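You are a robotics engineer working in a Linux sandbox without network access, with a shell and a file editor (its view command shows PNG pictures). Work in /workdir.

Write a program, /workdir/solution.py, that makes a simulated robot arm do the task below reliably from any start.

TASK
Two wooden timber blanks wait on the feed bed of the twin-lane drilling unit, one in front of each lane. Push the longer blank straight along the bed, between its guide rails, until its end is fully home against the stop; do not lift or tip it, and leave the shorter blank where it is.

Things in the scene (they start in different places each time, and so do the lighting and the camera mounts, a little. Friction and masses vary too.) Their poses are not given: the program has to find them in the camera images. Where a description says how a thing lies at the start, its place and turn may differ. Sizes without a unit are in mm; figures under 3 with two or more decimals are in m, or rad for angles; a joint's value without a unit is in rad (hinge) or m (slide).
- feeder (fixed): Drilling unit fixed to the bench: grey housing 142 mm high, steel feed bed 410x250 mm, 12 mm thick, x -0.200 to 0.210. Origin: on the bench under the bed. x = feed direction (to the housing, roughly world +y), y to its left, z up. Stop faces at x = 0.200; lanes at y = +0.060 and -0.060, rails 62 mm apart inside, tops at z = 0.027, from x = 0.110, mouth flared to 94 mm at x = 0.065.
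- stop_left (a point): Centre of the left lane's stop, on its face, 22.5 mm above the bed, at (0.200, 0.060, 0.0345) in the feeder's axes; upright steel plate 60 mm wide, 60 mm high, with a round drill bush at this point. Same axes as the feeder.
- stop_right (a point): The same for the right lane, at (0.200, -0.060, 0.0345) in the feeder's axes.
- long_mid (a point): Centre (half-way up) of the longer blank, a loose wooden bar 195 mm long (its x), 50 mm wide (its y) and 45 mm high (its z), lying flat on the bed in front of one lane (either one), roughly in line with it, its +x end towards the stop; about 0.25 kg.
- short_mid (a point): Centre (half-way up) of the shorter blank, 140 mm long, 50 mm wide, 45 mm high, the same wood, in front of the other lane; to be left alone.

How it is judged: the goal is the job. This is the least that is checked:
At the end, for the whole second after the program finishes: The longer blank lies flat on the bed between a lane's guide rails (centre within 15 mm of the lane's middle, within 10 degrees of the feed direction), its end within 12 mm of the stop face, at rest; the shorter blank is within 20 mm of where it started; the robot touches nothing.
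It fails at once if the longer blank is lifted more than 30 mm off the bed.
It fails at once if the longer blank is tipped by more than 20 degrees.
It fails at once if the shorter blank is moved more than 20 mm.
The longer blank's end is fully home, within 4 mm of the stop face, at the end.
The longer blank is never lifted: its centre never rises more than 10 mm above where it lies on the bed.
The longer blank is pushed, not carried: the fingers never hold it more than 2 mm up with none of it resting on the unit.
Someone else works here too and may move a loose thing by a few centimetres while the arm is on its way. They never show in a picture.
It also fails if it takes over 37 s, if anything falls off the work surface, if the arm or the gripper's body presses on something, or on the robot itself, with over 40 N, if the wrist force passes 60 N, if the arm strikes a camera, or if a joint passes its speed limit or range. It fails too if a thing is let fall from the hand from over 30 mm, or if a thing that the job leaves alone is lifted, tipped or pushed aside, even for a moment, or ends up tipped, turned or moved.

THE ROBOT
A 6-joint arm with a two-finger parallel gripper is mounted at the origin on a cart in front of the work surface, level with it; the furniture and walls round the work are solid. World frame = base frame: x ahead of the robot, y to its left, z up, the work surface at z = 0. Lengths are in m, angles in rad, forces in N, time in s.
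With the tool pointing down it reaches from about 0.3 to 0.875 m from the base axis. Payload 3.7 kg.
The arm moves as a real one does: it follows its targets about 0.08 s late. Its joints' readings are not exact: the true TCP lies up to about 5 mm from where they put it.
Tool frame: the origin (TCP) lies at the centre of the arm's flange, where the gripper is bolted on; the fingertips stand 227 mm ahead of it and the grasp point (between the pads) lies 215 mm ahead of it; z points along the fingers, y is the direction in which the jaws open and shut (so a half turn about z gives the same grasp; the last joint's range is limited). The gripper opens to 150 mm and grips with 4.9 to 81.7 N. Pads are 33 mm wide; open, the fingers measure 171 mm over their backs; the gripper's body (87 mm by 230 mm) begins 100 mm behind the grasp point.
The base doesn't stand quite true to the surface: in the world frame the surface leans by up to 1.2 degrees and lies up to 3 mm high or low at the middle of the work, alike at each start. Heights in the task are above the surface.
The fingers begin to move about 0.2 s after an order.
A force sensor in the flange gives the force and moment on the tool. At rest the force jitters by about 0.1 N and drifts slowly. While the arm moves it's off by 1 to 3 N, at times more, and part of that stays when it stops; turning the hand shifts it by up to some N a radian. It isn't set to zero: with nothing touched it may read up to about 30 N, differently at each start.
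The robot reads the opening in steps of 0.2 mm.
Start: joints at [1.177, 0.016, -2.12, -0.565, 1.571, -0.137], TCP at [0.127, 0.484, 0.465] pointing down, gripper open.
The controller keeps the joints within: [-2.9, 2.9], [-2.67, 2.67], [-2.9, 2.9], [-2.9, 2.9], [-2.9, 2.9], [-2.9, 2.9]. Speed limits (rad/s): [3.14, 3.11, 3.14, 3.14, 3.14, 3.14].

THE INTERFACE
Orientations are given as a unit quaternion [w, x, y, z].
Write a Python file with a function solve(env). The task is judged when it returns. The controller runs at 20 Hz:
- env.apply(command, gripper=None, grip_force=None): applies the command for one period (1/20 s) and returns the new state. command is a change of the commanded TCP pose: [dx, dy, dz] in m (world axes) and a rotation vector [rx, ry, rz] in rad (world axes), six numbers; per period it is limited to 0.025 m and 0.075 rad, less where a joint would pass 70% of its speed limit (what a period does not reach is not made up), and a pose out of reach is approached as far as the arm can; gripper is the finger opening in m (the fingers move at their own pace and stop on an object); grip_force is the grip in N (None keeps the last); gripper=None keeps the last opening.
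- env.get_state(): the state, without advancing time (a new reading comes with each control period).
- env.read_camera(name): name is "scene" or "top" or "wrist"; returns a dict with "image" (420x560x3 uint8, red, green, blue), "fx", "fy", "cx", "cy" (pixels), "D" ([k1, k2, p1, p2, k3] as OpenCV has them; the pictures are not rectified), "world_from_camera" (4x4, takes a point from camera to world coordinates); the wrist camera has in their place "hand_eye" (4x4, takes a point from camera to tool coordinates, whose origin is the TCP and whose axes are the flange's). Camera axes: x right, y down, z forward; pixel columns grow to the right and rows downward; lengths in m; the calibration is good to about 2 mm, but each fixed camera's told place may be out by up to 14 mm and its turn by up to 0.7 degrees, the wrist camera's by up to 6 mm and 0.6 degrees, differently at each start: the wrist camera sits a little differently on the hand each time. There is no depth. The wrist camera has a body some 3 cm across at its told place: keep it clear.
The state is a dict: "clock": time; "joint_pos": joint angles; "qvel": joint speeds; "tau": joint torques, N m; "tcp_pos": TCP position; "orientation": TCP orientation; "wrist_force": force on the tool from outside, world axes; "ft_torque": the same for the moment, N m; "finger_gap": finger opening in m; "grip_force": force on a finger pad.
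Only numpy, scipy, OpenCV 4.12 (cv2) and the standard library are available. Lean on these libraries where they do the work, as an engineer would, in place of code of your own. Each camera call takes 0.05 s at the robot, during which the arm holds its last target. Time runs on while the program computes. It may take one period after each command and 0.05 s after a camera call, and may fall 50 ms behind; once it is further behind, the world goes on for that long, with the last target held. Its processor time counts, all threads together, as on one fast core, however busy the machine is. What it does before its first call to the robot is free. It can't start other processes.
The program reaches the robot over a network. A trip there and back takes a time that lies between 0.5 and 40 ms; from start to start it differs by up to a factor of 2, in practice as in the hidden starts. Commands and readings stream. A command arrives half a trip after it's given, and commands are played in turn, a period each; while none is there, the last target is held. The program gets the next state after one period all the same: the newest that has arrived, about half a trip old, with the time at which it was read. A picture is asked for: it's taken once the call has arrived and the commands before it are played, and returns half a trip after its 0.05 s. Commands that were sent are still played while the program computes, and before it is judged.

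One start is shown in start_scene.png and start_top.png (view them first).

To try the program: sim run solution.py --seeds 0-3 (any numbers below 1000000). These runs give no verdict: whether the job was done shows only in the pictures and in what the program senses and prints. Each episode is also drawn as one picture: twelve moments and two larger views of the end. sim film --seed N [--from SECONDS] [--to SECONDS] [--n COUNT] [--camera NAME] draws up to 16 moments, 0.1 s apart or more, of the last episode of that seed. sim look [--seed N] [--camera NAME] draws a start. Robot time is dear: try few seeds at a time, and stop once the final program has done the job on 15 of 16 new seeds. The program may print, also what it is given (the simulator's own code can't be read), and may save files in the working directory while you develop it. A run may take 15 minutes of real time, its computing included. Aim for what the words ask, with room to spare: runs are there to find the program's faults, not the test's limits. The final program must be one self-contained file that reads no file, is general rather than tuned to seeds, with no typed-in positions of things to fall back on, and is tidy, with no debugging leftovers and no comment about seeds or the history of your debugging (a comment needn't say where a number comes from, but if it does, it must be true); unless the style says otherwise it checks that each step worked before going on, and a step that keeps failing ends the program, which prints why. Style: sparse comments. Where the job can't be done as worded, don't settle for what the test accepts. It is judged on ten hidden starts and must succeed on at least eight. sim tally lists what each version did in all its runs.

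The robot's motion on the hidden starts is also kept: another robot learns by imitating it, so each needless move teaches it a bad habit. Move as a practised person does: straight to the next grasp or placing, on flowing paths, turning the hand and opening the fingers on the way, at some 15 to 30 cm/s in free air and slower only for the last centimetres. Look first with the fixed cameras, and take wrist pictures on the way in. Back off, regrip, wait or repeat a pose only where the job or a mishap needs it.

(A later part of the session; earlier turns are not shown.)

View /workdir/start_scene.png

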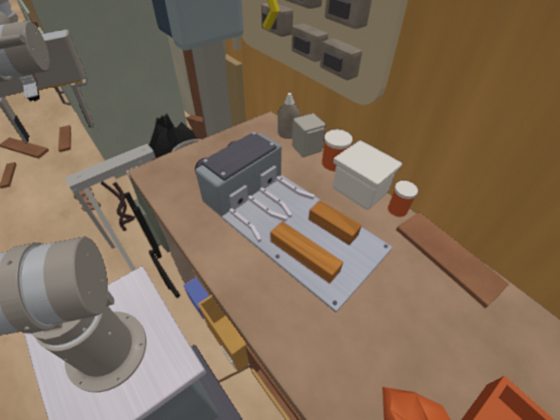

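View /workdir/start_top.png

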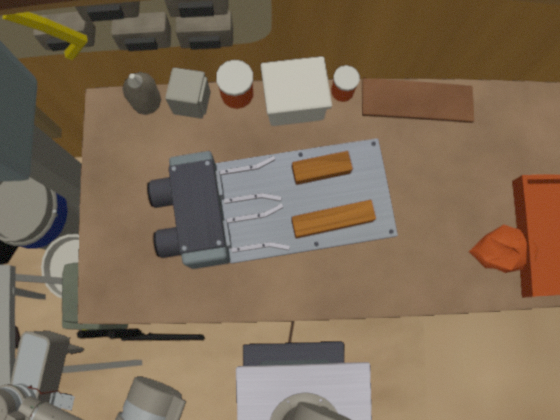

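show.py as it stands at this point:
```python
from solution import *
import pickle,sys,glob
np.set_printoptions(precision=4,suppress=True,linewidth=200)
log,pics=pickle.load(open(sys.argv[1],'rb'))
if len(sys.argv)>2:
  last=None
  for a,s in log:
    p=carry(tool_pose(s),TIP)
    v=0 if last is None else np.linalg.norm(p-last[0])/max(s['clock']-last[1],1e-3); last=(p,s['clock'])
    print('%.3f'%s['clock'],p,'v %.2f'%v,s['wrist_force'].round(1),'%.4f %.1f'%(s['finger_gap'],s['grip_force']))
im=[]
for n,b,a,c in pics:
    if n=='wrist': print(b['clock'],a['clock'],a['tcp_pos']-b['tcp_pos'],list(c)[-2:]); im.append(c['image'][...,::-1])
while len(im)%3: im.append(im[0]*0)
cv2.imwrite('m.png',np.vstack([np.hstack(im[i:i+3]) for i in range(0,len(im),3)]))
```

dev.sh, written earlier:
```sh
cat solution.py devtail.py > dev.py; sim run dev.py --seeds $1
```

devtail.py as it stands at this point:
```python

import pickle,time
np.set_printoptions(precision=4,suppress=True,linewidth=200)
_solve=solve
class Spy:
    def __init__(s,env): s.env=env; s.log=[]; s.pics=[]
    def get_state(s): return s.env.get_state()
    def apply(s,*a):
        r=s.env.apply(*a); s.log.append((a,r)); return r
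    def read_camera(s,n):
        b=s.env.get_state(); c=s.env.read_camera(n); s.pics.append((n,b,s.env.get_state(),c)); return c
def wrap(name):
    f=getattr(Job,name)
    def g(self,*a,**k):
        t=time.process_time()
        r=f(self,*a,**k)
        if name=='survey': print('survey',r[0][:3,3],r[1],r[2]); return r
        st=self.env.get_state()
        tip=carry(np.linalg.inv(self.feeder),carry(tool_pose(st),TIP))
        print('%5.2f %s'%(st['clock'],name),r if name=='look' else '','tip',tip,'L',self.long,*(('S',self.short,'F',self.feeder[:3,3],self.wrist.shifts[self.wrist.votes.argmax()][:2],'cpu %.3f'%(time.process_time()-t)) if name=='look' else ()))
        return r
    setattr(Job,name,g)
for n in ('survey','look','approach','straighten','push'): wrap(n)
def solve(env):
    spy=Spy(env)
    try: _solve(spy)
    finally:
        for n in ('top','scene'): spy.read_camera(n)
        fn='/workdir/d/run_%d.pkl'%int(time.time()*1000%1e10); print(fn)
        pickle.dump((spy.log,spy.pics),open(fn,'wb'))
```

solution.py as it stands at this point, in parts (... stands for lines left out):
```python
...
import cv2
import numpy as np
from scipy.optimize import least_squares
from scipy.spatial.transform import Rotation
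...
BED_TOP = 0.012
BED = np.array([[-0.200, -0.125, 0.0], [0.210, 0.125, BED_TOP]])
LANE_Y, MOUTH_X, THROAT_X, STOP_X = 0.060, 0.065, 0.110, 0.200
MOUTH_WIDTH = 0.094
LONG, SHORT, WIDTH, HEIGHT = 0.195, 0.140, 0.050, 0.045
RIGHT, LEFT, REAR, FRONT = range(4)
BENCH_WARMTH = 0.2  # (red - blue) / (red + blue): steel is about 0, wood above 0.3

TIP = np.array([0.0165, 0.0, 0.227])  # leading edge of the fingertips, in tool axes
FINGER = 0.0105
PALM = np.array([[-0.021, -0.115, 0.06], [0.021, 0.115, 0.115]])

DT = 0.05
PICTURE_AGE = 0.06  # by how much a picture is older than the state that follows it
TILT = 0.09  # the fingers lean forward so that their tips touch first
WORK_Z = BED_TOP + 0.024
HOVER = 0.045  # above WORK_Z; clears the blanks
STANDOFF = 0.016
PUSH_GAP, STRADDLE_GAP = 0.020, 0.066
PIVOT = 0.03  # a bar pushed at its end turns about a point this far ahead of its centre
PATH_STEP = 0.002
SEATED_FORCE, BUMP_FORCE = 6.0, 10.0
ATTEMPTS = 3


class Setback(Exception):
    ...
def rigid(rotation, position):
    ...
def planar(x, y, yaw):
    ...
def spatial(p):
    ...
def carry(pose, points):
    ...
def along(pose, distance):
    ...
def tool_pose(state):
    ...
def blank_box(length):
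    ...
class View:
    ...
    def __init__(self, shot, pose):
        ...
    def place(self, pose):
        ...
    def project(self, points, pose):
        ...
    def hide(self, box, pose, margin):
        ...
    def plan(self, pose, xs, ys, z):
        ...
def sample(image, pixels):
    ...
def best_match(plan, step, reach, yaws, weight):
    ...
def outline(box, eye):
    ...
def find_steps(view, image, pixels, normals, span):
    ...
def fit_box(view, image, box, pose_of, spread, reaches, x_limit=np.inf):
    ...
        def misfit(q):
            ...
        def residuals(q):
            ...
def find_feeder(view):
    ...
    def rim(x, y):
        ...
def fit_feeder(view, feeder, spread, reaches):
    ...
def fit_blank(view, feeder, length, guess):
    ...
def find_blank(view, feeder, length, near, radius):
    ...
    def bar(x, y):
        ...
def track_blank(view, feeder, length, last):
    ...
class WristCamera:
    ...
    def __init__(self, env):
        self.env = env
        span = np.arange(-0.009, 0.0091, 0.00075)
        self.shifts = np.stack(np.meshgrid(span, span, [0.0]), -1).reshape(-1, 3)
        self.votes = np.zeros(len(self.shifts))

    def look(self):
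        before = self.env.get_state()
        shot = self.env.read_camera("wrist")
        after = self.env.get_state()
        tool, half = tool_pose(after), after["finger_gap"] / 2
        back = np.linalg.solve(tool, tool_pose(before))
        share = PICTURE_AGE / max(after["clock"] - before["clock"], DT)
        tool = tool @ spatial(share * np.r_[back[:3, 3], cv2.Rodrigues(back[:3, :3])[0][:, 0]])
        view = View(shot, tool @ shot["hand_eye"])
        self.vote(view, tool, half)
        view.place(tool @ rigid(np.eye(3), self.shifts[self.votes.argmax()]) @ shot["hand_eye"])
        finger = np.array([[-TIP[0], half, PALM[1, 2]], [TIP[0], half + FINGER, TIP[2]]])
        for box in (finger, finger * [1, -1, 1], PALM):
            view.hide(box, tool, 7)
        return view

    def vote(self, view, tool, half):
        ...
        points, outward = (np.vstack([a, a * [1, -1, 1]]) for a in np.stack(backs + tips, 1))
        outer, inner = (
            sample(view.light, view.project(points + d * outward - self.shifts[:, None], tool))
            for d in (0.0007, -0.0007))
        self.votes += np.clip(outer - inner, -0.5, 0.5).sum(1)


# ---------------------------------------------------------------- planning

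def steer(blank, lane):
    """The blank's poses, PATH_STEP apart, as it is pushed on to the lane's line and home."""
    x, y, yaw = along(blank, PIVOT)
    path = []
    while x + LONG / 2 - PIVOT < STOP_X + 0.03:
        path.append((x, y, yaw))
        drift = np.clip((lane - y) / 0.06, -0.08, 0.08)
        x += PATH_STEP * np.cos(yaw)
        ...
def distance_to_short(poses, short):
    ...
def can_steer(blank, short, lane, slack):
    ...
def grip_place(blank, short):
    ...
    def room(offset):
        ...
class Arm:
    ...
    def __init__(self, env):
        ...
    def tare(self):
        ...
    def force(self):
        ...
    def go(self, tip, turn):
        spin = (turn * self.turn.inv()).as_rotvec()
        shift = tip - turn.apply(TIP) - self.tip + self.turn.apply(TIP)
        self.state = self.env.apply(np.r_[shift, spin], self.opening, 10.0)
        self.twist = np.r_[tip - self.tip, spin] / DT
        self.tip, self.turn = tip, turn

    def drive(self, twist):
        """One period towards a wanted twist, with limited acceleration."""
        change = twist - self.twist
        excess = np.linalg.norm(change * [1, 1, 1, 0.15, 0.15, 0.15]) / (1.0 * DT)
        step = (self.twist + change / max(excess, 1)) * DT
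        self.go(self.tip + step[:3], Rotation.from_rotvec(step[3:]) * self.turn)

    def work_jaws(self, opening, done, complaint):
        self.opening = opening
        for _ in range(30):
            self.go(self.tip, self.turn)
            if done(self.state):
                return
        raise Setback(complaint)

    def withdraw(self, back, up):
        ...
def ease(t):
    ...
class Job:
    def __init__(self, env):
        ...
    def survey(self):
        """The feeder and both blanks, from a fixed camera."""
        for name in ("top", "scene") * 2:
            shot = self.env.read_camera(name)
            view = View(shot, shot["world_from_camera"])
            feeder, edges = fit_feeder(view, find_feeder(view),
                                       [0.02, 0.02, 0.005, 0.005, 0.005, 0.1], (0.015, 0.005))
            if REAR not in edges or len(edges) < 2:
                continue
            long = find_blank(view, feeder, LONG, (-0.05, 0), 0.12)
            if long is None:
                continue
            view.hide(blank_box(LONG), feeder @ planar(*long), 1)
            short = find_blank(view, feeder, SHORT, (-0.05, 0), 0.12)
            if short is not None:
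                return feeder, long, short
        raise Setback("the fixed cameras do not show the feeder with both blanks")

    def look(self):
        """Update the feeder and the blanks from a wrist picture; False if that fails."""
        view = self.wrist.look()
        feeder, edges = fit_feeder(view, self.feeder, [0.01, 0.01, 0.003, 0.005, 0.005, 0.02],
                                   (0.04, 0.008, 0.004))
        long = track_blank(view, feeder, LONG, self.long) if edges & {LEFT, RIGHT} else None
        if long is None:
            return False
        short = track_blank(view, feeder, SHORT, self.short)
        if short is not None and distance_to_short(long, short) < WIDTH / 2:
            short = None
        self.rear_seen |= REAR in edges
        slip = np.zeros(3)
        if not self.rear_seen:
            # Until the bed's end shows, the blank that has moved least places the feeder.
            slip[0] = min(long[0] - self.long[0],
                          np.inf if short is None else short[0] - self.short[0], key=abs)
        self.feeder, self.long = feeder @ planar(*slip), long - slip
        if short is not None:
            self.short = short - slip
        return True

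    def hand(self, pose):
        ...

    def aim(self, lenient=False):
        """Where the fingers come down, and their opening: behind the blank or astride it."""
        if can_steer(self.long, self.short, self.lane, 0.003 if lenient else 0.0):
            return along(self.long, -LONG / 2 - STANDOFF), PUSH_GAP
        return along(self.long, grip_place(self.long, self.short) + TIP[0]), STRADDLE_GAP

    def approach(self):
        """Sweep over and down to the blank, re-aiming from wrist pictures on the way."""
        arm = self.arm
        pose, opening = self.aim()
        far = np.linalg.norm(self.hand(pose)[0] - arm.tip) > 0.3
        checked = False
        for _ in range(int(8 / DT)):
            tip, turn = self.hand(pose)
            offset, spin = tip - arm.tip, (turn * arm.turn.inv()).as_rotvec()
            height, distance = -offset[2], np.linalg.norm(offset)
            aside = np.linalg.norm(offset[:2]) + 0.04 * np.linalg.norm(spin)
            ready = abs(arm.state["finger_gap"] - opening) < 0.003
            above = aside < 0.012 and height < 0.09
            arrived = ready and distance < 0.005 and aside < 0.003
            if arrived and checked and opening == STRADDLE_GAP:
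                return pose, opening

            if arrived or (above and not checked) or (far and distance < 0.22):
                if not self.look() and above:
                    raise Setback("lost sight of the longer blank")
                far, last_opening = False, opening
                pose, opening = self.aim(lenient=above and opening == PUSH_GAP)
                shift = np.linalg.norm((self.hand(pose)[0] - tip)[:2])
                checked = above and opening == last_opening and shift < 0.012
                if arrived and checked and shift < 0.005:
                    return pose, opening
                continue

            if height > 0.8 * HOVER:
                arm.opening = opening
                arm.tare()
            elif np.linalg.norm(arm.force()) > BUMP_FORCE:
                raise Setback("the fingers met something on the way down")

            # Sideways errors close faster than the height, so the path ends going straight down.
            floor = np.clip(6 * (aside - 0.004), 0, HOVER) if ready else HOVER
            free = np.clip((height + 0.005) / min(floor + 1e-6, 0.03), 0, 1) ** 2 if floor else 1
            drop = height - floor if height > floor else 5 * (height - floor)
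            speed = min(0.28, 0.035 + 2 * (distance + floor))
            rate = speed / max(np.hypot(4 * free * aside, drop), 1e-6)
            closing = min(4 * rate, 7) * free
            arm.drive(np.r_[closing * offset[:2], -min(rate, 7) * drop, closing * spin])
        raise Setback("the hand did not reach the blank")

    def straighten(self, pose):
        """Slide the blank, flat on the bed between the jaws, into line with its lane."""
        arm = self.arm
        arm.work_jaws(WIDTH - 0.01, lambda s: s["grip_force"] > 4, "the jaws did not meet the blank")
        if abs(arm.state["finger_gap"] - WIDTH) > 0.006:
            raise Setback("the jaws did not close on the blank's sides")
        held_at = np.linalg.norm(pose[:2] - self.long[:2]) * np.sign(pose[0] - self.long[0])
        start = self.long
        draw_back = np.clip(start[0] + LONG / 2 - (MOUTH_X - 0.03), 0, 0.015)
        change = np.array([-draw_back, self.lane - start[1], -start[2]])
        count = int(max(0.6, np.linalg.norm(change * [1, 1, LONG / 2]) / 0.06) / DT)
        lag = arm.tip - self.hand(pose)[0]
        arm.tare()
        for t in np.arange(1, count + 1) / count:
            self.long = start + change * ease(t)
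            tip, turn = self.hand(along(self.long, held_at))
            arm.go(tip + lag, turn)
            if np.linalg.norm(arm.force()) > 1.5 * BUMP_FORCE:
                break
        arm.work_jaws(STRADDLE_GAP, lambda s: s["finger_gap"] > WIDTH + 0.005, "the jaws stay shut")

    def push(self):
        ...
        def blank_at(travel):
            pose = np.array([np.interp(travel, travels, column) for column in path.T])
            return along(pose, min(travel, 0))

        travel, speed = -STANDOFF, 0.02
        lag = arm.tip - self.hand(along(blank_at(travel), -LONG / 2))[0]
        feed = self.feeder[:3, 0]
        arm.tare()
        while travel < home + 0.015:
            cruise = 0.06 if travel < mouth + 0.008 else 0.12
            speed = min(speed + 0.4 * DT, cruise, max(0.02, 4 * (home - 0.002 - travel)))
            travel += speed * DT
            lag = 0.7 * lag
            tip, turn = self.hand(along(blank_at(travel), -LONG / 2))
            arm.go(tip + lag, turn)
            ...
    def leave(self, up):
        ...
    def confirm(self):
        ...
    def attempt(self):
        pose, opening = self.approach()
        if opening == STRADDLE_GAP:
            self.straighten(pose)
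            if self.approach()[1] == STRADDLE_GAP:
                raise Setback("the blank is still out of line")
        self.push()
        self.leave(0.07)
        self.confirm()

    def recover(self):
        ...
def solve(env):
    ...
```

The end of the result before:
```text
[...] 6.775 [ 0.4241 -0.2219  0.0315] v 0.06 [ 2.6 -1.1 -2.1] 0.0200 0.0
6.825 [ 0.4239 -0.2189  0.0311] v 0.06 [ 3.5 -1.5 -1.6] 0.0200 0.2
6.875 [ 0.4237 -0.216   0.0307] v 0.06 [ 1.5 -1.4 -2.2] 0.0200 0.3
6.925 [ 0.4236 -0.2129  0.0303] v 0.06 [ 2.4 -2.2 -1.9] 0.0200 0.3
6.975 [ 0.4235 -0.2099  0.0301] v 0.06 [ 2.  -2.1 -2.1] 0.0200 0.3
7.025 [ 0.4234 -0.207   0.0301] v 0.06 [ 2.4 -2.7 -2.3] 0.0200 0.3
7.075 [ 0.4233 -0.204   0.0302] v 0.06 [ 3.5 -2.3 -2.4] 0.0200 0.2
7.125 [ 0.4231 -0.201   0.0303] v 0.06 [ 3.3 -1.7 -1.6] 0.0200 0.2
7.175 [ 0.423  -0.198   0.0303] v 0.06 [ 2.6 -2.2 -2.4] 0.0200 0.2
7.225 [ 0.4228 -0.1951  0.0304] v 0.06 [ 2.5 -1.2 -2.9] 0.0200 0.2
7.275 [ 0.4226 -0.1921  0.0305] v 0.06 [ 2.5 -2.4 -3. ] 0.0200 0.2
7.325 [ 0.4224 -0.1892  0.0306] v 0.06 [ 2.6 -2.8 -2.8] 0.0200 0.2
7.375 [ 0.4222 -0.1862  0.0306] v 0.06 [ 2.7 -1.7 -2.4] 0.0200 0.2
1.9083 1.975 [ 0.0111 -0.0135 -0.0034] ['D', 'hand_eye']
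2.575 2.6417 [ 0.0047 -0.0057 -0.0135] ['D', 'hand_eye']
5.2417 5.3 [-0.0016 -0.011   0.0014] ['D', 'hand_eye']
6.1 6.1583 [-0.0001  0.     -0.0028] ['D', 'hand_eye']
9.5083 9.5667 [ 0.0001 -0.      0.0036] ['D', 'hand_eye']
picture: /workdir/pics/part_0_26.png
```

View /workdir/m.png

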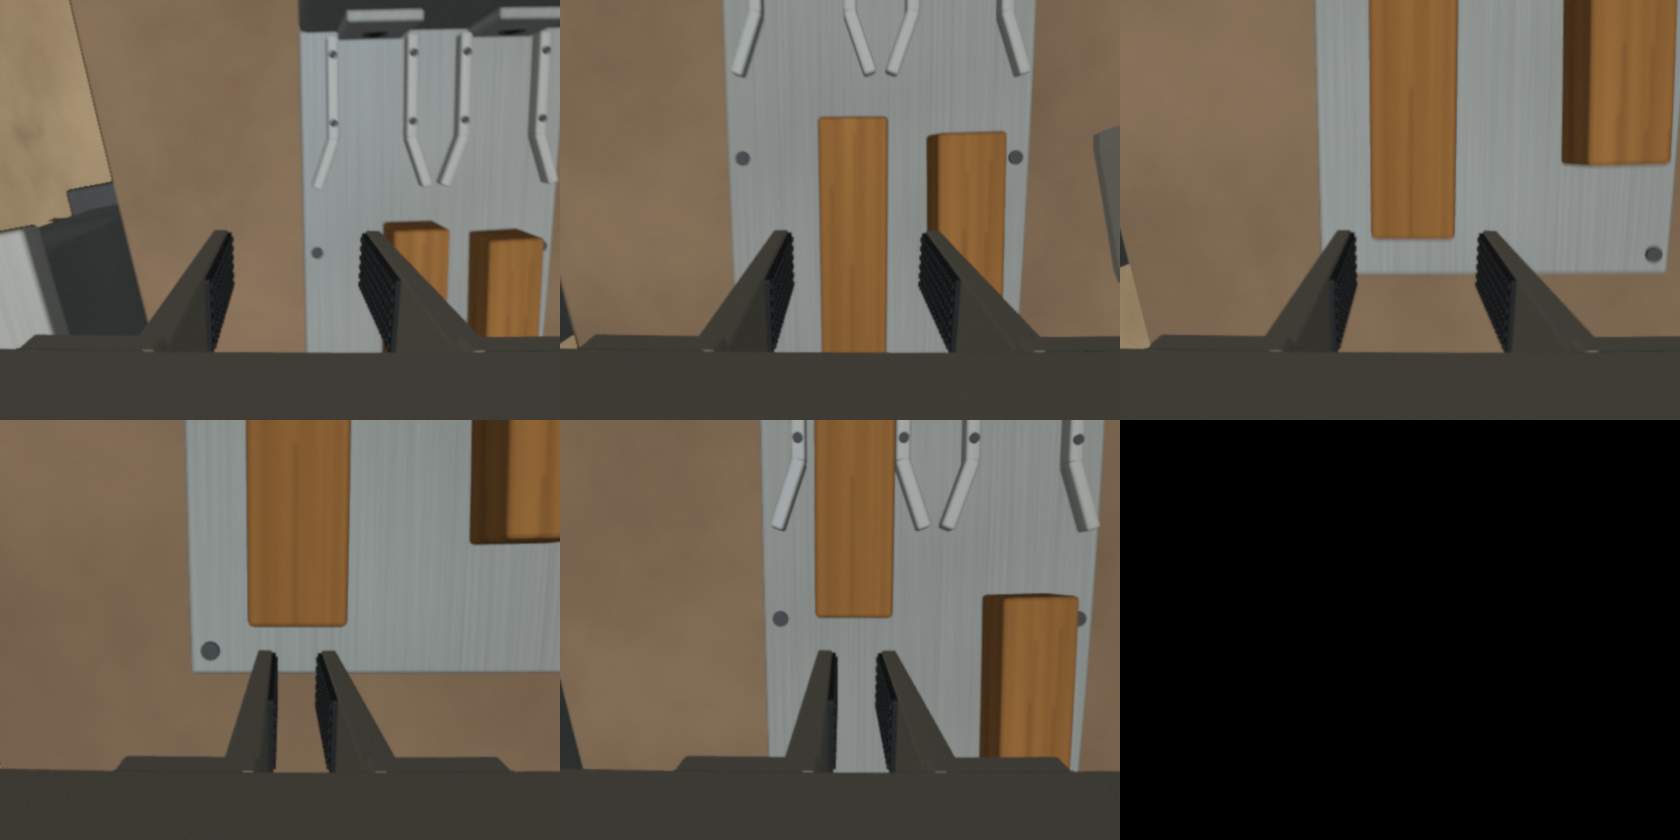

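```bash
cd /workdir; cat > t9.py <<'E'
from solution import *
import pickle,glob,time
np.set_printoptions(precision=4,suppress=True,linewidth=200)
for fn in sorted(glob.glob('d/run_*')):
    log,pics=pickle.load(open(fn,'rb')); print(fn)
    for n,b,a,c in pics:
        if n!='wrist': continue
        out=[]
        for zs in ([0.],np.arange(-.006,.0061,.002)):
            w=WristCamera(None); span=np.arange(-0.009, 0.0091, 0.00075)
            w.shifts=np.stack(np.meshgrid(span, span, zs), -1).reshape(-1, 3); w.votes=np.zeros(len(w.shifts))
            t=time.process_time();w.vote(View(c,c['hand_eye']),np.eye(4),a['finger_gap']/2)
            out+= [w.shifts[w.votes.argmax()],round(w.votes.max(),1),round(time.process_time()-t,3)]
        print('  %.3f %.3f'%(b['finger_gap'],a['finger_gap']),*out)
E
python3 t9.py
```

```text
d/run_9213455400.pkl
  0.020 0.020 [0. 0. 0.] 6.5 0.006 [-0.0007  0.      0.006 ] 7.4 0.012
  0.020 0.020 [ 0.     -0.0007  0.    ] 7.9 0.004 [-0.0007 -0.0007  0.004 ] 8.4 0.013
  0.020 0.020 [ 0.     -0.0007  0.    ] 7.7 0.003 [-0.0007 -0.0007  0.004 ] 8.2 0.012
  0.020 0.020 [ 0.     -0.0007  0.    ] 7.8 0.004 [-0.0007 -0.0007  0.004 ] 8.3 0.011
  0.020 0.020 [ 0.     -0.0007  0.    ] 8.0 0.003 [-0.0007 -0.0007  0.004 ] 8.5 0.013
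d/run_9213556055.pkl
  0.066 0.066 [0.0053 0.     0.    ] 4.9 0.007 [ 0.006  0.    -0.002] 5.0 0.013
  0.066 0.066 [0.0045 0.0008 0.    ] 7.4 0.004 [0.0045 0.0008 0.002 ] 8.0 0.014
  0.066 0.066 [0.0045 0.0008 0.    ] 7.4 0.004 [0.0045 0.0008 0.002 ] 8.0 0.014
  0.056 0.047 [0.009  0.0008 0.    ] 5.2 0.003 [ 0.0038 -0.003   0.006 ] 5.6 0.014
  0.020 0.020 [0.0053 0.0008 0.    ] 7.4 0.003 [0.0038 0.0008 0.006 ] 8.0 0.013
  0.020 0.020 [0.0053 0.0008 0.    ] 7.9 0.004 [0.0045 0.0008 0.002 ] 8.5 0.013
d/run_9213564703.pkl
  0.066 0.066 [0.009 0.003 0.   ] 5.7 0.003 [ 0.003  -0.0015  0.006 ] 7.4 0.011
  0.066 0.066 [ 0.0038 -0.0015  0.    ] 6.6 0.003 [ 0.003  -0.0015  0.006 ] 7.5 0.012
  0.063 0.055 [0.0038 0.003  0.    ] 6.2 0.003 [ 0.003  -0.0052  0.006 ] 6.9 0.01
  0.020 0.020 [ 0.0045 -0.0015  0.    ] 7.5 0.003 [ 0.003  -0.0015  0.006 ] 8.6 0.01
  0.020 0.020 [ 0.0045 -0.0015  0.    ] 7.6 0.002 [ 0.003  -0.0015  0.006 ] 8.8 0.01
d/run_9213571567.pkl
  0.020 0.020 [0.0023 0.0038 0.    ] 8.0 0.005 [0.0023 0.0038 0.    ] 8.0 0.012
  0.020 0.020 [0.0023 0.0038 0.    ] 6.8 0.003 [0.0015 0.0038 0.004 ] 6.9 0.013
  0.020 0.020 [0.0023 0.0038 0.    ] 8.2 0.003 [0.0023 0.0038 0.    ] 8.2 0.013
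  0.020 0.020 [0.0023 0.0038 0.    ] 7.5 0.004 [0.0015 0.0038 0.002 ] 7.6 0.013
```

```bash
cd /workdir; python3 - <<'E'
s=open('solution.py').read()
def rep(a,b):
    global s
    assert s.count(a)==1,a
    s=s.replace(a,b)
rep('''        self.shifts = np.stack(np.meshgrid(span, span, [0.0]), -1).reshape(-1, 3)
''','''        depths = [-0.004, 0.0, 0.004, 0.008]  # too weakly seen to correct, but they widen the fit
        self.shifts = np.stack(np.meshgrid(span, span, depths), -1).reshape(-1, 3)
        self.shift = np.zeros(3)
''')
rep('''        self.vote(view, tool, half)
        view.place(tool @ rigid(np.eye(3), self.shifts[self.votes.argmax()]) @ shot["hand_eye"])
        finger = np.array([[-TIP[0], half, PALM[1, 2]], [TIP[0], half + FINGER, TIP[2]]])
''','''        closing = abs(after["finger_gap"] - before["finger_gap"]) / 2
        if closing < 0.0003:
            self.vote(view, tool, half)
        view.place(tool @ rigid(np.eye(3), self.shift) @ shot["hand_eye"])
        finger = np.array([[-TIP[0], half - closing, PALM[1, 2]],
                           [TIP[0], half + FINGER + closing, TIP[2]]])
''')
rep('''.sum(1)


# ---------------------------------------------------------------- planning''','''.sum(1)
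        self.shift = self.shifts[self.votes.argmax()] * [1, 1, 0]


# ---------------------------------------------------------------- planning''')
rep("(far and distance < 0.22):","(far and beyond < 0.06):")
rep("            above = aside","            beyond = carry(np.linalg.inv(self.feeder), arm.tip)[0] - self.long[0]\n            above = aside")
rep('''            if height > 0.8 * HOVER:
                arm.opening = opening
                arm.tare()
''','''            if height > 0.8 * HOVER or (height > 0.4 * HOVER and arm.twist[2] > 0.05):
                arm.opening = opening
            if height > 0.8 * HOVER:
                arm.tare()
''')
rep("            arm.go(tip + lag, turn)\n            if np.linalg.norm(arm.force()) > 1.5","            arm.go(tip + lag - [0, 0, SINK * ease(t)], turn)\n            if np.linalg.norm(arm.force()) > 1.5")
rep("STANDOFF = 0.016\n","STANDOFF = 0.016\nSINK = 0.0005  # keeps the blank's weight on the bed while the jaws slide it\n")
open('solution.py','w').write(s)
E
sed -i 's/self.wrist.shifts\[self.wrist.votes.argmax()\]\[:2\]/self.wrist.shift[:2]/' devtail.py
sh dev.sh 2; sh dev.sh 32; sh dev.sh 20-21
```

```text
seed 2: ran (8.81 s)
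  peaks (forces smoothed over 0.04 s; joint_speed as a share of its limit): {'wrist_N': 8.94, 'joint_speed': 0.25}
  printed:
    survey [0.5633 0.0718 0.0087] [-0.0655 -0.0264 -0.1327] [-0.049   0.0636 -0.0412]
     2.07 look False tip [-0.0083  0.1492  0.1936] L [-0.0655 -0.0264 -0.1327] S [-0.049   0.0636 -0.0412] F [0.5633 0.0718 0.0087] [ 0.003  -0.0015] cpu 0.043
     3.02 look True tip [-0.1761 -0.0208  0.1421] L [-0.0654 -0.0262 -0.1315] S [-0.0482  0.0636 -0.0363] F [ 0.5511  0.0744 -0.0043] [ 0.0038 -0.0015] cpu 0.031
     3.93 look True tip [-0.1763 -0.0109  0.0431] L [-0.0653 -0.0261 -0.1312] S [-0.0479  0.0642 -0.0307] F [ 0.5515  0.0731 -0.0052] [ 0.0038 -0.0015] cpu 0.032
     3.93 approach  tip [-0.1763 -0.0109  0.0431] L [-0.0653 -0.0261 -0.1312]
     6.58 push  tip [ 0.0035 -0.0601  0.0366] L [ 0.1036 -0.06   -0.002 ]
     7.39 look True tip [-0.0075 -0.0615  0.1081] L [ 0.1006 -0.0621 -0.0082] S [-0.0499  0.0641 -0.0501] F [ 0.5508  0.0732 -0.006 ] [ 0.003  -0.0015] cpu 0.033
    The longer blank is home against the stop.
    /workdir/d/run_9213644069.pkl
seed 2 drawn, picture: /workdir/pics/film_7_2.png
1 run
seed 32: ran (9.0 s)
  peaks (forces smoothed over 0.04 s; joint_speed as a share of its limit): {'wrist_N': 9.71, 'joint_speed': 0.31}
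  printed:
    survey [0.5289 0.0131 0.0062] [-0.0658  0.034   0.2417] [-0.0431 -0.0601  0.0061]
     2.33 look False tip [-0.0099  0.1185  0.1899] L [-0.0658  0.034   0.2417] S [-0.0431 -0.0601  0.0061] F [0.5289 0.0131 0.0062] [-0.0007  0.    ] cpu 0.040
     3.18 look True tip [-0.151   0.0078  0.1365] L [-0.065   0.0336  0.2417] S [-0.0424 -0.0606  0.0035] F [ 0.5262 -0.0083 -0.0021] [-0.0007  0.    ] cpu 0.031
     3.35 look True tip [-0.1599  0.0057  0.1201] L [-0.065   0.0339  0.242 ] S [-0.0419 -0.0604  0.0035] F [ 0.5268 -0.0092 -0.0034] [-0.0007  0.    ] cpu 0.031
     4.12 look True tip [-0.175   0.0073  0.0427] L [-0.0653  0.0341  0.2412] S [-0.0414 -0.0604  0.0046] F [ 0.5275 -0.0087 -0.0032] [-0.0007  0.    ] cpu 0.029
     4.12 approach  tip [-0.175   0.0073  0.0427] L [-0.0653  0.0341  0.2412]
     6.77 push  tip [0.0037 0.0598 0.0368] L [ 0.1037  0.06   -0.0002]
     7.58 look True tip [-0.0071  0.0574  0.1059] L [ 0.102   0.0572 -0.008 ] S [-0.0427 -0.0611  0.0127] F [ 0.5257 -0.0087 -0.0017] [-0.0007  0.    ] cpu 0.030
    The longer blank is home against the stop.
    /workdir/d/run_9213652719.pkl
seed 32 drawn, picture: /workdir/pics/film_8_32.png
1 run
seed 20: ran (9.63 s)
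  peaks (forces smoothed over 0.04 s; joint_speed as a share of its limit): {'wrist_N': 11.01, 'joint_speed': 0.36}
  printed:
    survey [ 0.4762 -0.1241  0.0102] [-0.086   0.0554  0.0947] [-0.0453 -0.0604 -0.0302]
     2.77 look True tip [-0.0375  0.1099  0.1938] L [-0.086   0.0558  0.0907] S [-0.0432 -0.0609 -0.044 ] F [ 0.4772 -0.1085 -0.0022] [-0.0007 -0.0007] cpu 0.032
     3.54 look True tip [-0.1972  0.0487  0.1328] L [-0.087   0.0564  0.0965] S [-0.0445 -0.0607 -0.0359] F [ 0.4782 -0.1069 -0.0046] [-0.0007 -0.0007] cpu 0.036
     4.36 look True tip [-0.1992  0.0466  0.043 ] L [-0.0873  0.0569  0.0967] S [-0.0445 -0.0607 -0.0359] F [ 0.479  -0.1073 -0.0046] [-0.0007 -0.0007] cpu 0.043
     4.36 approach  tip [-0.1992  0.0466  0.043 ] L [-0.0873  0.0569  0.0967]
     7.41 push  tip [0.005  0.06   0.0368] L [ 0.1053  0.06   -0.    ]
     8.22 look True tip [-0.0063  0.0582  0.1078] L [ 0.1022  0.0592 -0.0019] S [-0.046  -0.0611 -0.0205] F [ 0.4786 -0.1073 -0.0042] [-0.0007 -0.0007] cpu 0.034
    The longer blank is home against the stop.
    /workdir/d/run_9213659872.pkl
seed 21: ran (12.99 s)
  peaks (forces smoothed over 0.04 s; joint_speed as a share of its limit): {'wrist_N': 7.62, 'joint_speed': 0.31}
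  printed:
    survey [0.5793 0.0096 0.0108] [-0.0833  0.04    0.4429] [-0.0395 -0.0573  0.0209]
     2.52 look True tip [-0.0119  0.0802  0.1752] L [-0.0833  0.0391  0.4421] S [-0.0395 -0.0573  0.0209] F [0.5646 0.0032 0.0003] [-0.0022 -0.0007] cpu 0.045
     2.94 look True tip [-0.0687  0.0463  0.1257] L [-0.0836  0.0398  0.4387] S [-0.0395 -0.0564  0.0028] F [ 0.5652  0.0032 -0.0013] [-0.0022 -0.0007] cpu 0.044
     3.69 approach  tip [-0.0685  0.0467  0.0444] L [-0.0836  0.0398  0.4387]
     5.09 straighten  tip [-0.0662  0.0597  0.0398] L [-0.0836  0.06    0.    ]
     5.86 look False tip [-0.1873  0.0597  0.082 ] L [-0.0836  0.06    0.    ] S [-0.0395 -0.0564  0.0028] F [ 0.5652  0.0032 -0.0013] [-0.0022 -0.0007] cpu 0.034
    Setback: lost sight of the longer blank.
     6.72 look True tip [-0.2053  0.0592  0.1698] L [-0.0832  0.0599  0.0034] S [-0.0379 -0.0581  0.0092] F [ 0.566   0.0041 -0.0026] [-0.0022 -0.0007] cpu 0.030
     7.13 look True tip [-0.1969  0.0605  0.12  ] L [-0.0831  0.0601  0.0046] S [-0.0379 -0.0586  0.0039] F [ 0.566   0.0038 -0.0014] [-0.0022 -0.0007] cpu 0.029
     7.90 look True tip [-0.1956  0.06    0.0418] L [-0.0832  0.0604  0.0041] S [-0.0379 -0.0586  0.0039] F [ 0.566   0.0034 -0.0014] [-0.0022 -0.0007] cpu 0.044
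     7.90 approach  tip [-0.1956  0.06    0.0418] L [-0.0832  0.0604  0.0041]
    10.75 push  tip [0.0032 0.06   0.0366] L [0.1025 0.06   0.    ]
    11.57 look True tip [-0.0085  0.0586  0.1085] L [ 0.1016  0.0595 -0.0047] S [-0.0401 -0.0577  0.0322] F [ 0.566   0.0034 -0.002 ] [-0.0022 -0.0007] cpu 0.035
    The longer blank is home against the stop.
    /workdir/d/run_9213661760.pkl
seed 20 drawn, picture: /workdir/pics/film_10_20.png
seed 21 drawn, picture: /workdir/pics/film_10_21.png
2 run
```

```bash
cd /workdir; python3 show.py d/run_9213644069.pkl; cp m.png m1.png; python3 show.py d/run_9213661760.pkl; python3 -c "
import cv2,numpy as np
cv2.imwrite('m.png',np.vstack([cv2.imread('m1.png')[:420],cv2.imread('m.png')[:840]]))"; sim film --seed 2 --from 4.0 --to 6.2 --n 12 --camera wrist
```

View /workdir/m.png

```text
2.0083 2.0667 [ 0.0086 -0.0131 -0.0019] ['D', 'hand_eye']
2.9667 3.025 [ 0.0044 -0.0068 -0.0104] ['D', 'hand_eye']
3.875 3.9333 [ 0.      0.0001 -0.0029] ['D', 'hand_eye']
7.3333 7.3917 [ 0.0001 -0.      0.0034] ['D', 'hand_eye']
2.4583 2.525 [ 0.01   -0.0138 -0.0046] ['D', 'hand_eye']
2.875 2.9417 [ 0.0022 -0.0056 -0.0138] ['D', 'hand_eye']
5.7917 5.8583 [-0.0015 -0.0106  0.0012] ['D', 'hand_eye']
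6.6583 6.7167 [ 0.     -0.      0.0037] ['D', 'hand_eye']
7.0667 7.1333 [-0.0001  0.0015 -0.0162] ['D', 'hand_eye']
7.8333 7.9 [ 0.      0.0001 -0.0031] ['D', 'hand_eye']
11.5 11.5667 [ 0.     -0.      0.0037] ['D', 'hand_eye']
picture: /workdir/pics/part_1_2.png
```

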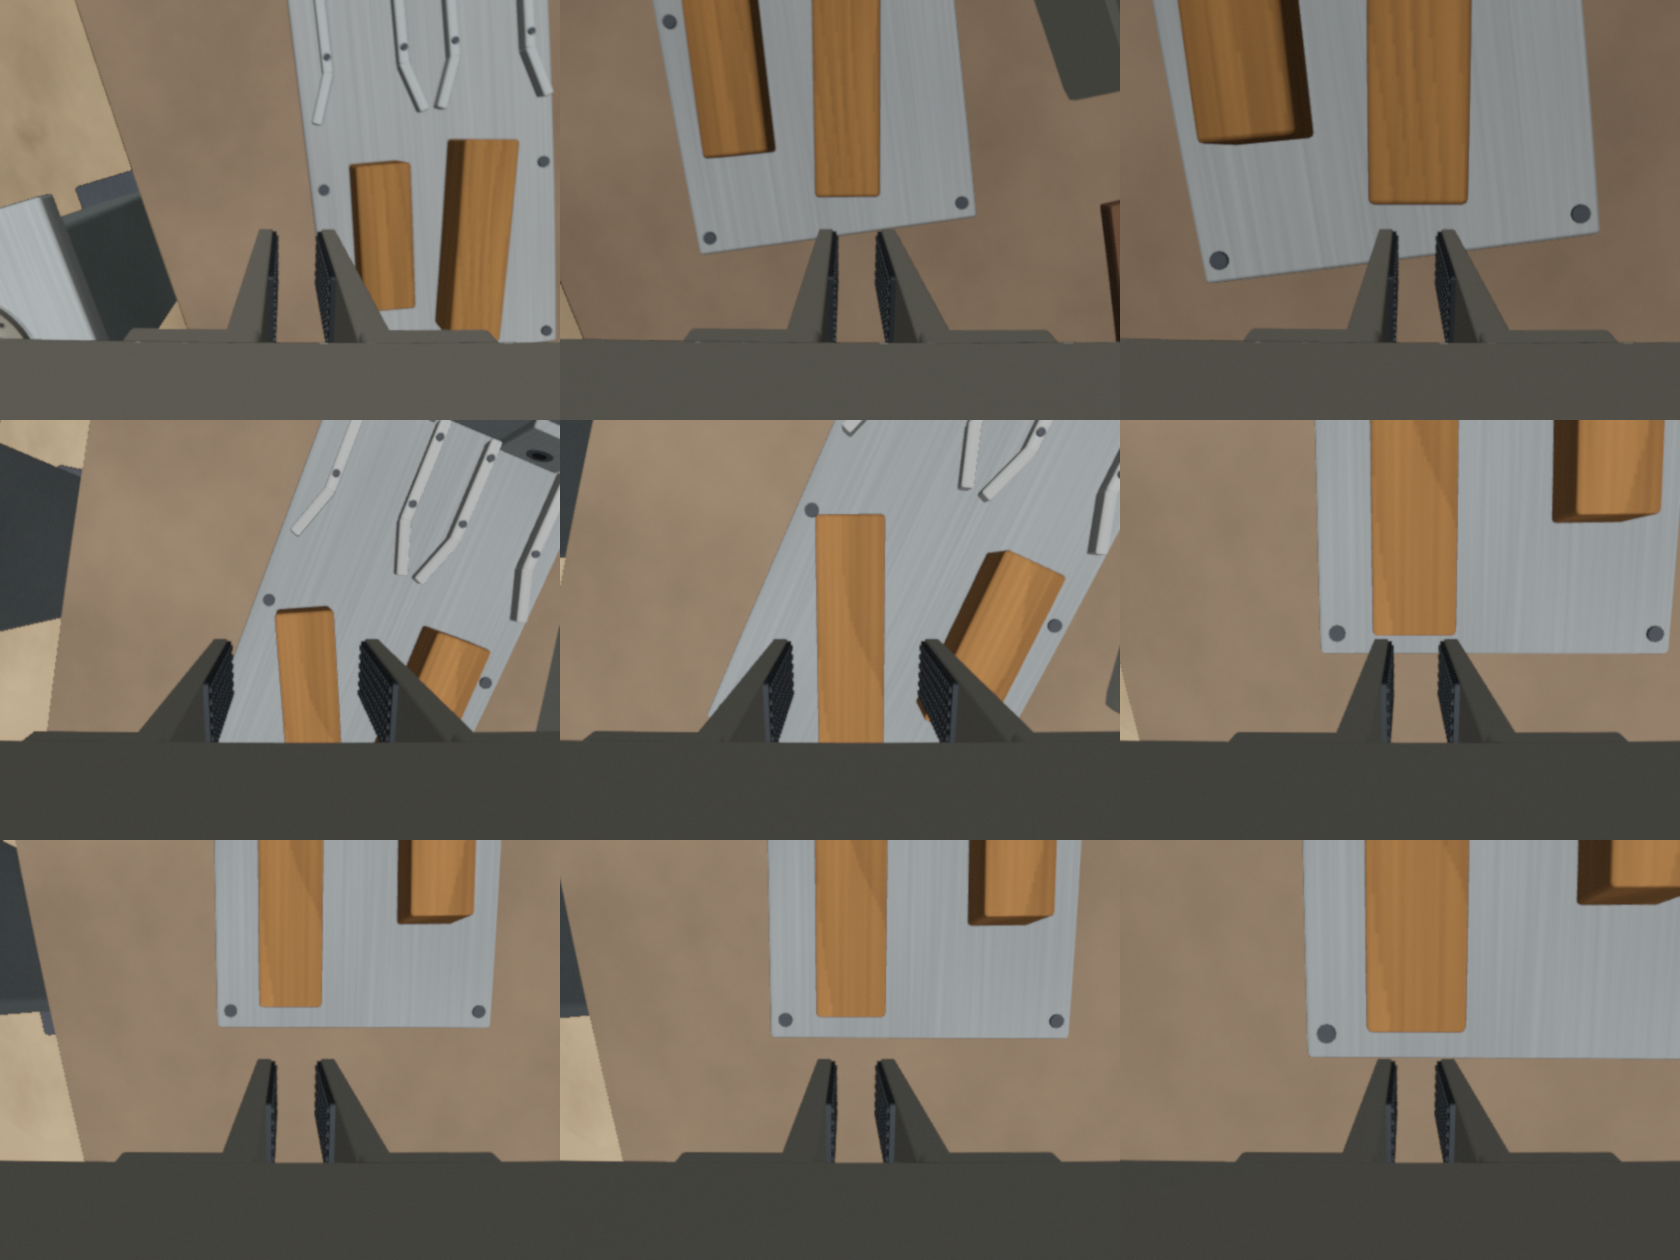

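View /workdir/pics/part_1_2.png

```bash
cd /workdir; cat > replay.py <<'E'
import solution as S
from solution import *
import pickle,sys,glob
np.set_printoptions(precision=4,suppress=True,linewidth=200)
V=len(sys.argv)>1
fb=S.fit_box
def spy(*a,**k):
    r=fb(*a,**k)
    if V: print('      box',round(a[2][1,0],3),r)
    return r
S.fit_box=spy
class E:
    def __init__(s,pics): s.p=pics; s.i=0; s.st=pics[0][1]
    def get_state(s): return s.st
    def read_camera(s,n):
        _,b,a,c=s.p[s.i]; s.i+=1; s.st=a; return c
for fn in sys.argv[1:] or sorted(glob.glob('d/run_*')):
    log,pics=pickle.load(open(fn,'rb')); e=E(pics); j=Job(e); print(fn)
    while pics[e.i][0]=='wrist':
        e.st=pics[e.i][1]
        if pics[e.i+1][0]!='wrist': j.long=np.array([.1025,j.lane,0])
        print('  ',j.look(),j.feeder[:3,3],j.long,j.short)
        if V: break
E
python3 replay.py d/run_9213644069.pkl d/run_9213652719.pkl
```

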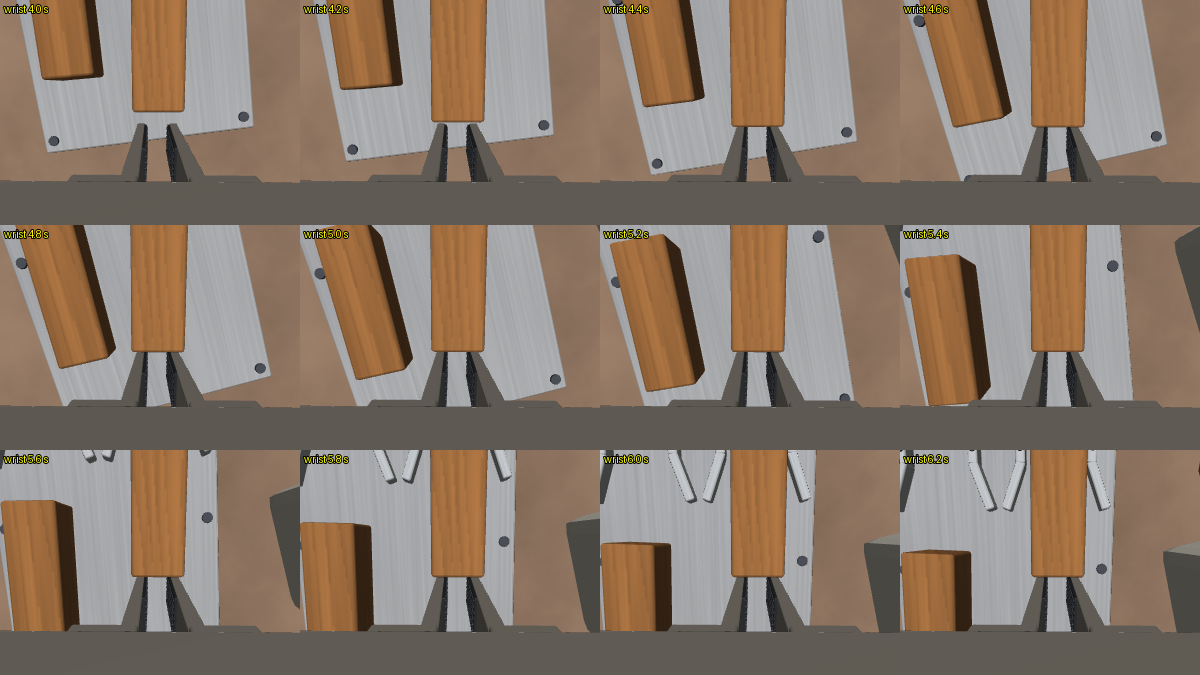

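```text
      box 0.21 (array([ 0.0016,  0.001 ,  0.0087, -0.0019, -0.001 ,  0.0046]), {0, 1, 2}, {0, 1, 2})
      box 0.098 (array([-0.001 , -0.0004,  0.0418]), {0, 1, 2, 3}, {0, 1, 2, 3})
      box 0.07 (array([ 0.    , -0.0024,  0.046 ]), {0, 1, 2, 3}, {0, 1, 2, 3})
d/run_9213644069.pkl
      box 0.21 (array([-0.0001,  0.0144, -0.0001, -0.    ,  0.    ,  0.0085]), {1}, {1})
      box 0.098 (array([-0.0004,  0.0052,  0.0239]), {0, 1, 3}, {3})
      box 0.098 (array([-0.0029, -0.0057,  0.0654]), {0, 1, 3}, {3})
   False [0.5633 0.0718 0.0087] [-0.0655 -0.0264 -0.1327] [-0.049   0.0636 -0.0412]
      box 0.21 (array([ 0.0032, -0.0008,  0.0062, -0.0009, -0.0011, -0.0159]), {0, 1, 2}, {0, 1, 2})
      box 0.098 (array([ 0.0027, -0.    , -0.0201]), {0, 1, 2, 3}, {0, 1, 2, 3})
      box 0.07 (array([ 0.0019, -0.0021,  0.0061]), {0, 1, 2, 3}, {0, 1, 2, 3})
d/run_9213652719.pkl
      box 0.21 (array([ 0.0001,  0.0027, -0.0069,  0.0022, -0.0012, -0.0008]), {0, 1}, {0, 1})
      box 0.098 (array([-0.0014,  0.0056,  0.0029]), {0, 1, 3}, {0})
      box 0.098 (array([-0.0093,  0.0004, -0.0215]), {0, 3}, {0, 3})
   False [0.5289 0.0131 0.0062] [-0.0658  0.034   0.2417] [-0.0431 -0.0601  0.0061]
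```

```bash
cd /workdir; python3 - <<'E'
s=open('solution.py').read()
def rep(a,b):
    global s
    assert s.count(a)==1,a
    s=s.replace(a,b)
rep('''                return feeder, long, short
''','''                # From so far off, height and lean are known better from the level bench.
                return planar(*feeder[:2, 3], np.arctan2(feeder[1, 0], feeder[0, 0])), long, short
''')
a=s.index("    def approach(self)"); b=s.index("    def straighten")
s=s[:a]+'''    def approach(self, checked=False):
        """Sweep over and down to the blank, re-aiming from wrist pictures on the way.

        The fingers go down beside the blank only once its place is checked from above.
        """
        arm = self.arm
        pose, opening = self.aim()
        far = np.linalg.norm(self.hand(pose)[0] - arm.tip) > 0.3
        misses, next_look = 0, 0
        for tick in range(int(7 / DT)):
            tip, turn = self.hand(pose)
            offset, spin = tip - arm.tip, (turn * arm.turn.inv()).as_rotvec()
            height, distance = -offset[2], np.linalg.norm(offset)
            aside = np.linalg.norm(offset[:2]) + 0.04 * np.linalg.norm(spin)
            ready = checked and abs(arm.state["finger_gap"] - opening) < 0.003
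            passing = far and carry(np.linalg.inv(self.feeder), arm.tip)[0] < self.long[0] + 0.04
            above = aside < 0.012 and height < 0.09
            arrived = ready and distance < 0.005 and aside < 0.003
            if arrived and opening == STRADDLE_GAP:
                return pose, opening

            if tick >= next_look and (passing or arrived or (above and not checked)):
                sighted, last_opening = self.look(), opening
                far, next_look = False, tick + 4
                misses += above and not sighted
                if misses == 3:
                    raise Setback("lost sight of the longer blank")
                pose, opening = self.aim(lenient=above and opening == PUSH_GAP)
                shift = np.linalg.norm((self.hand(pose)[0] - tip)[:2])
                checked = sighted and above and opening == last_opening and shift < 0.015
                if arrived and checked and shift < 0.005:
                    return pose, opening
                continue

            if height > 0.8 * HOVER or (height > 0.4 * HOVER and arm.twist[2] > 0.05):
                arm.opening = opening
            if height > 0.8 * HOVER:
                arm.tare()
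            elif np.linalg.norm(arm.force()) > BUMP_FORCE:
                raise Setback("the fingers met something on the way down")
            floor = np.clip(6 * (aside - 0.004), 0, HOVER) if ready else HOVER
            arm.swoop(offset, spin, floor)
        raise Setback("the hand did not reach the blank")

'''+s[b:]
a=s.index("    def drive(self"); b=s.index("    def work_jaws")
s=s[:a]+'''    def swoop(self, offset, spin, floor):
        """One period of a curve that ends going straight down, kept floor above its end.

        Sideways errors close four times as fast as the height; under the floor it climbs first.
        """
        height = -offset[2]
        free = np.clip((height + 0.005) / min(floor, 0.03), 0, 1) ** 2 if floor > 0 else 1.0
        drop = (height - floor) * (1 if height > floor else 5)
        aside = np.linalg.norm(offset[:2]) + 0.04 * np.linalg.norm(spin)
        speed = min(TRAVEL_SPEED, 0.035 + 2 * (np.linalg.norm(offset) + floor))
        rate = speed / max(np.hypot(4 * free * aside, drop), 1e-6)
        closing = min(4 * rate, 7) * free
        change = np.r_[closing * offset[:2], -min(rate, 7) * drop, closing * spin] - self.twist
        excess = np.linalg.norm(change * [1, 1, 1, 0.15, 0.15, 0.15]) / (ACCELERATION * DT)
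        step = (self.twist + change / max(excess, 1)) * DT
        self.go(self.tip + step[:3], Rotation.from_rotvec(step[3:]) * self.turn)

'''+s[b:]
rep("TILT = 0.09","TRAVEL_SPEED, ACCELERATION = 0.28, 1.0\nTILT = 0.09")
rep("self.approach()[1] ==","self.approach(checked=True)[1] ==")
rep("[0.01, 0.01, 0.003, 0.005, 0.005, 0.02]","[0.01, 0.01, 0.004, 0.005, 0.005, 0.02]")
open('solution.py','w').write(s)
E
python3 replay.py
```

```text
d/run_9213455400.pkl
   True [ 0.5582 -0.1018 -0.0033] [-0.0315 -0.078   0.1194] [-0.0606  0.0592  0.0087]
   False [ 0.5582 -0.1018 -0.0033] [-0.0315 -0.078   0.1194] [-0.0606  0.0592  0.0087]
   True [ 0.5572 -0.1011 -0.0036] [-0.0321 -0.0783  0.1274] [-0.0611  0.061   0.0179]
   True [ 0.5579 -0.1015 -0.0036] [-0.032  -0.0782  0.1302] [-0.0611  0.061   0.0179]
   True [ 0.558  -0.1015 -0.0036] [ 0.1023 -0.0599 -0.001 ] [-0.0614  0.0604 -0.0023]
d/run_9213556055.pkl
   False [ 0.4537 -0.0328  0.    ] [-0.0795  0.053  -0.3874] [-0.05   -0.0634 -0.0191]
   True [ 0.4693 -0.0382 -0.0062] [-0.0819  0.0528 -0.378 ] [-0.0515 -0.0641 -0.026 ]
   True [ 0.4697 -0.0385 -0.0051] [-0.0808  0.0528 -0.3778] [-0.0504 -0.0639 -0.0269]
   True [ 0.4703 -0.0407 -0.0048] [-0.0755  0.0598 -0.0066] [-0.046  -0.0647 -0.0336]
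   True [ 0.4706 -0.0391 -0.0049] [-0.0786  0.06   -0.0059] [-0.046  -0.0647 -0.0336]
   True [ 0.4689 -0.0392 -0.0044] [ 0.1019  0.0578 -0.0071] [-0.05   -0.0648 -0.0161]
d/run_9213564703.pkl
   True [ 0.5516  0.0603 -0.0007] [-0.0687 -0.0635 -0.0105] [-0.0521 -0.0638  0.0293]
   True [ 0.5518  0.0621 -0.0009] [-0.0687 -0.0645  0.0176] [-0.0521 -0.0638  0.0293]
   False [ 0.5518  0.0621 -0.0009] [-0.0687 -0.0645  0.0176] [-0.0521 -0.0638  0.0293]
   False [ 0.5518  0.0621 -0.0009] [-0.0687 -0.0645  0.0176] [-0.0521 -0.0638  0.0293]
   True [ 0.5532  0.0722 -0.0002] [ 0.1025  0.0584 -0.0042] [-0.0513 -0.0653  0.0291]
d/run_9213571567.pkl
   True [ 0.523  -0.0704 -0.0056] [-0.067  -0.0637  0.2234] [-0.0633  0.0563  0.0552]
   True [ 0.5225 -0.071  -0.0047] [-0.0672 -0.064   0.232 ] [-0.0631  0.058   0.0679]
   True [ 0.5235 -0.0723 -0.0047] [-0.0672 -0.0641  0.2337] [-0.0631  0.058   0.0679]
   True [ 0.5241 -0.0723 -0.0057] [ 0.1023 -0.0595 -0.0008] [-0.0634  0.0575  0.0364]
d/run_9213644069.pkl
   True [ 0.5494  0.0733 -0.0028] [-0.0659 -0.0262 -0.1235] [-0.049   0.0646 -0.0551]
   True [ 0.5511  0.0743 -0.0051] [-0.0655 -0.0261 -0.132 ] [-0.0482  0.0639 -0.0366]
   True [ 0.5516  0.0731 -0.0056] [-0.0654 -0.0259 -0.1311] [-0.048   0.0644 -0.0302]
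   True [ 0.5509  0.0732 -0.0061] [ 0.1005 -0.0619 -0.0083] [-0.0499  0.0642 -0.0494]
d/run_9213652719.pkl
   False [0.5289 0.0131 0.    ] [-0.0658  0.034   0.2417] [-0.0431 -0.0601  0.0061]
   True [ 0.5263 -0.0083 -0.0026] [-0.0651  0.0337  0.2421] [-0.0423 -0.0606  0.0024]
   True [ 0.5269 -0.0092 -0.0036] [-0.0651  0.034   0.2423] [-0.0419 -0.0604  0.0033]
   True [ 0.5275 -0.0087 -0.0034] [-0.0654  0.0342  0.2413] [-0.0415 -0.0604  0.0044]
   True [ 0.5257 -0.0086 -0.0017] [ 0.1019  0.0572 -0.0075] [-0.0427 -0.0612  0.0108]
d/run_9213659872.pkl
   True [ 0.4775 -0.1084 -0.003 ] [-0.086   0.0559  0.0902] [-0.0434 -0.0611 -0.0408]
   True [ 0.4781 -0.1069 -0.0047] [-0.087   0.0562  0.0962] [-0.0445 -0.0608 -0.0353]
   True [ 0.4788 -0.1073 -0.0047] [-0.0872  0.0567  0.0965] [-0.0445 -0.0608 -0.0353]
   True [ 0.4785 -0.1073 -0.0044] [ 0.1023  0.0591 -0.0017] [-0.046  -0.0612 -0.0205]
d/run_9213661760.pkl
   True [ 0.5648  0.0032 -0.0005] [-0.0833  0.0391  0.4422] [-0.0395 -0.0573  0.0209]
   True [ 0.5651  0.0033 -0.0014] [-0.0836  0.0397  0.4389] [-0.0395 -0.0565  0.0032]
   False [ 0.5651  0.0033 -0.0014] [-0.0836  0.0397  0.4389] [-0.0395 -0.0565  0.0032]
   True [ 0.566   0.004  -0.0027] [-0.085   0.0601  0.0328] [-0.0378 -0.0581  0.0092]
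   True [ 0.566   0.0038 -0.0014] [-0.0831  0.06    0.0047] [-0.0379 -0.0586  0.0037]
   True [ 0.5659  0.0034 -0.0014] [-0.0832  0.0604  0.0041] [-0.0379 -0.0586  0.0037]
   True [ 0.566   0.0034 -0.0021] [ 0.1016  0.0594 -0.0047] [-0.0401 -0.0577  0.0321]
```

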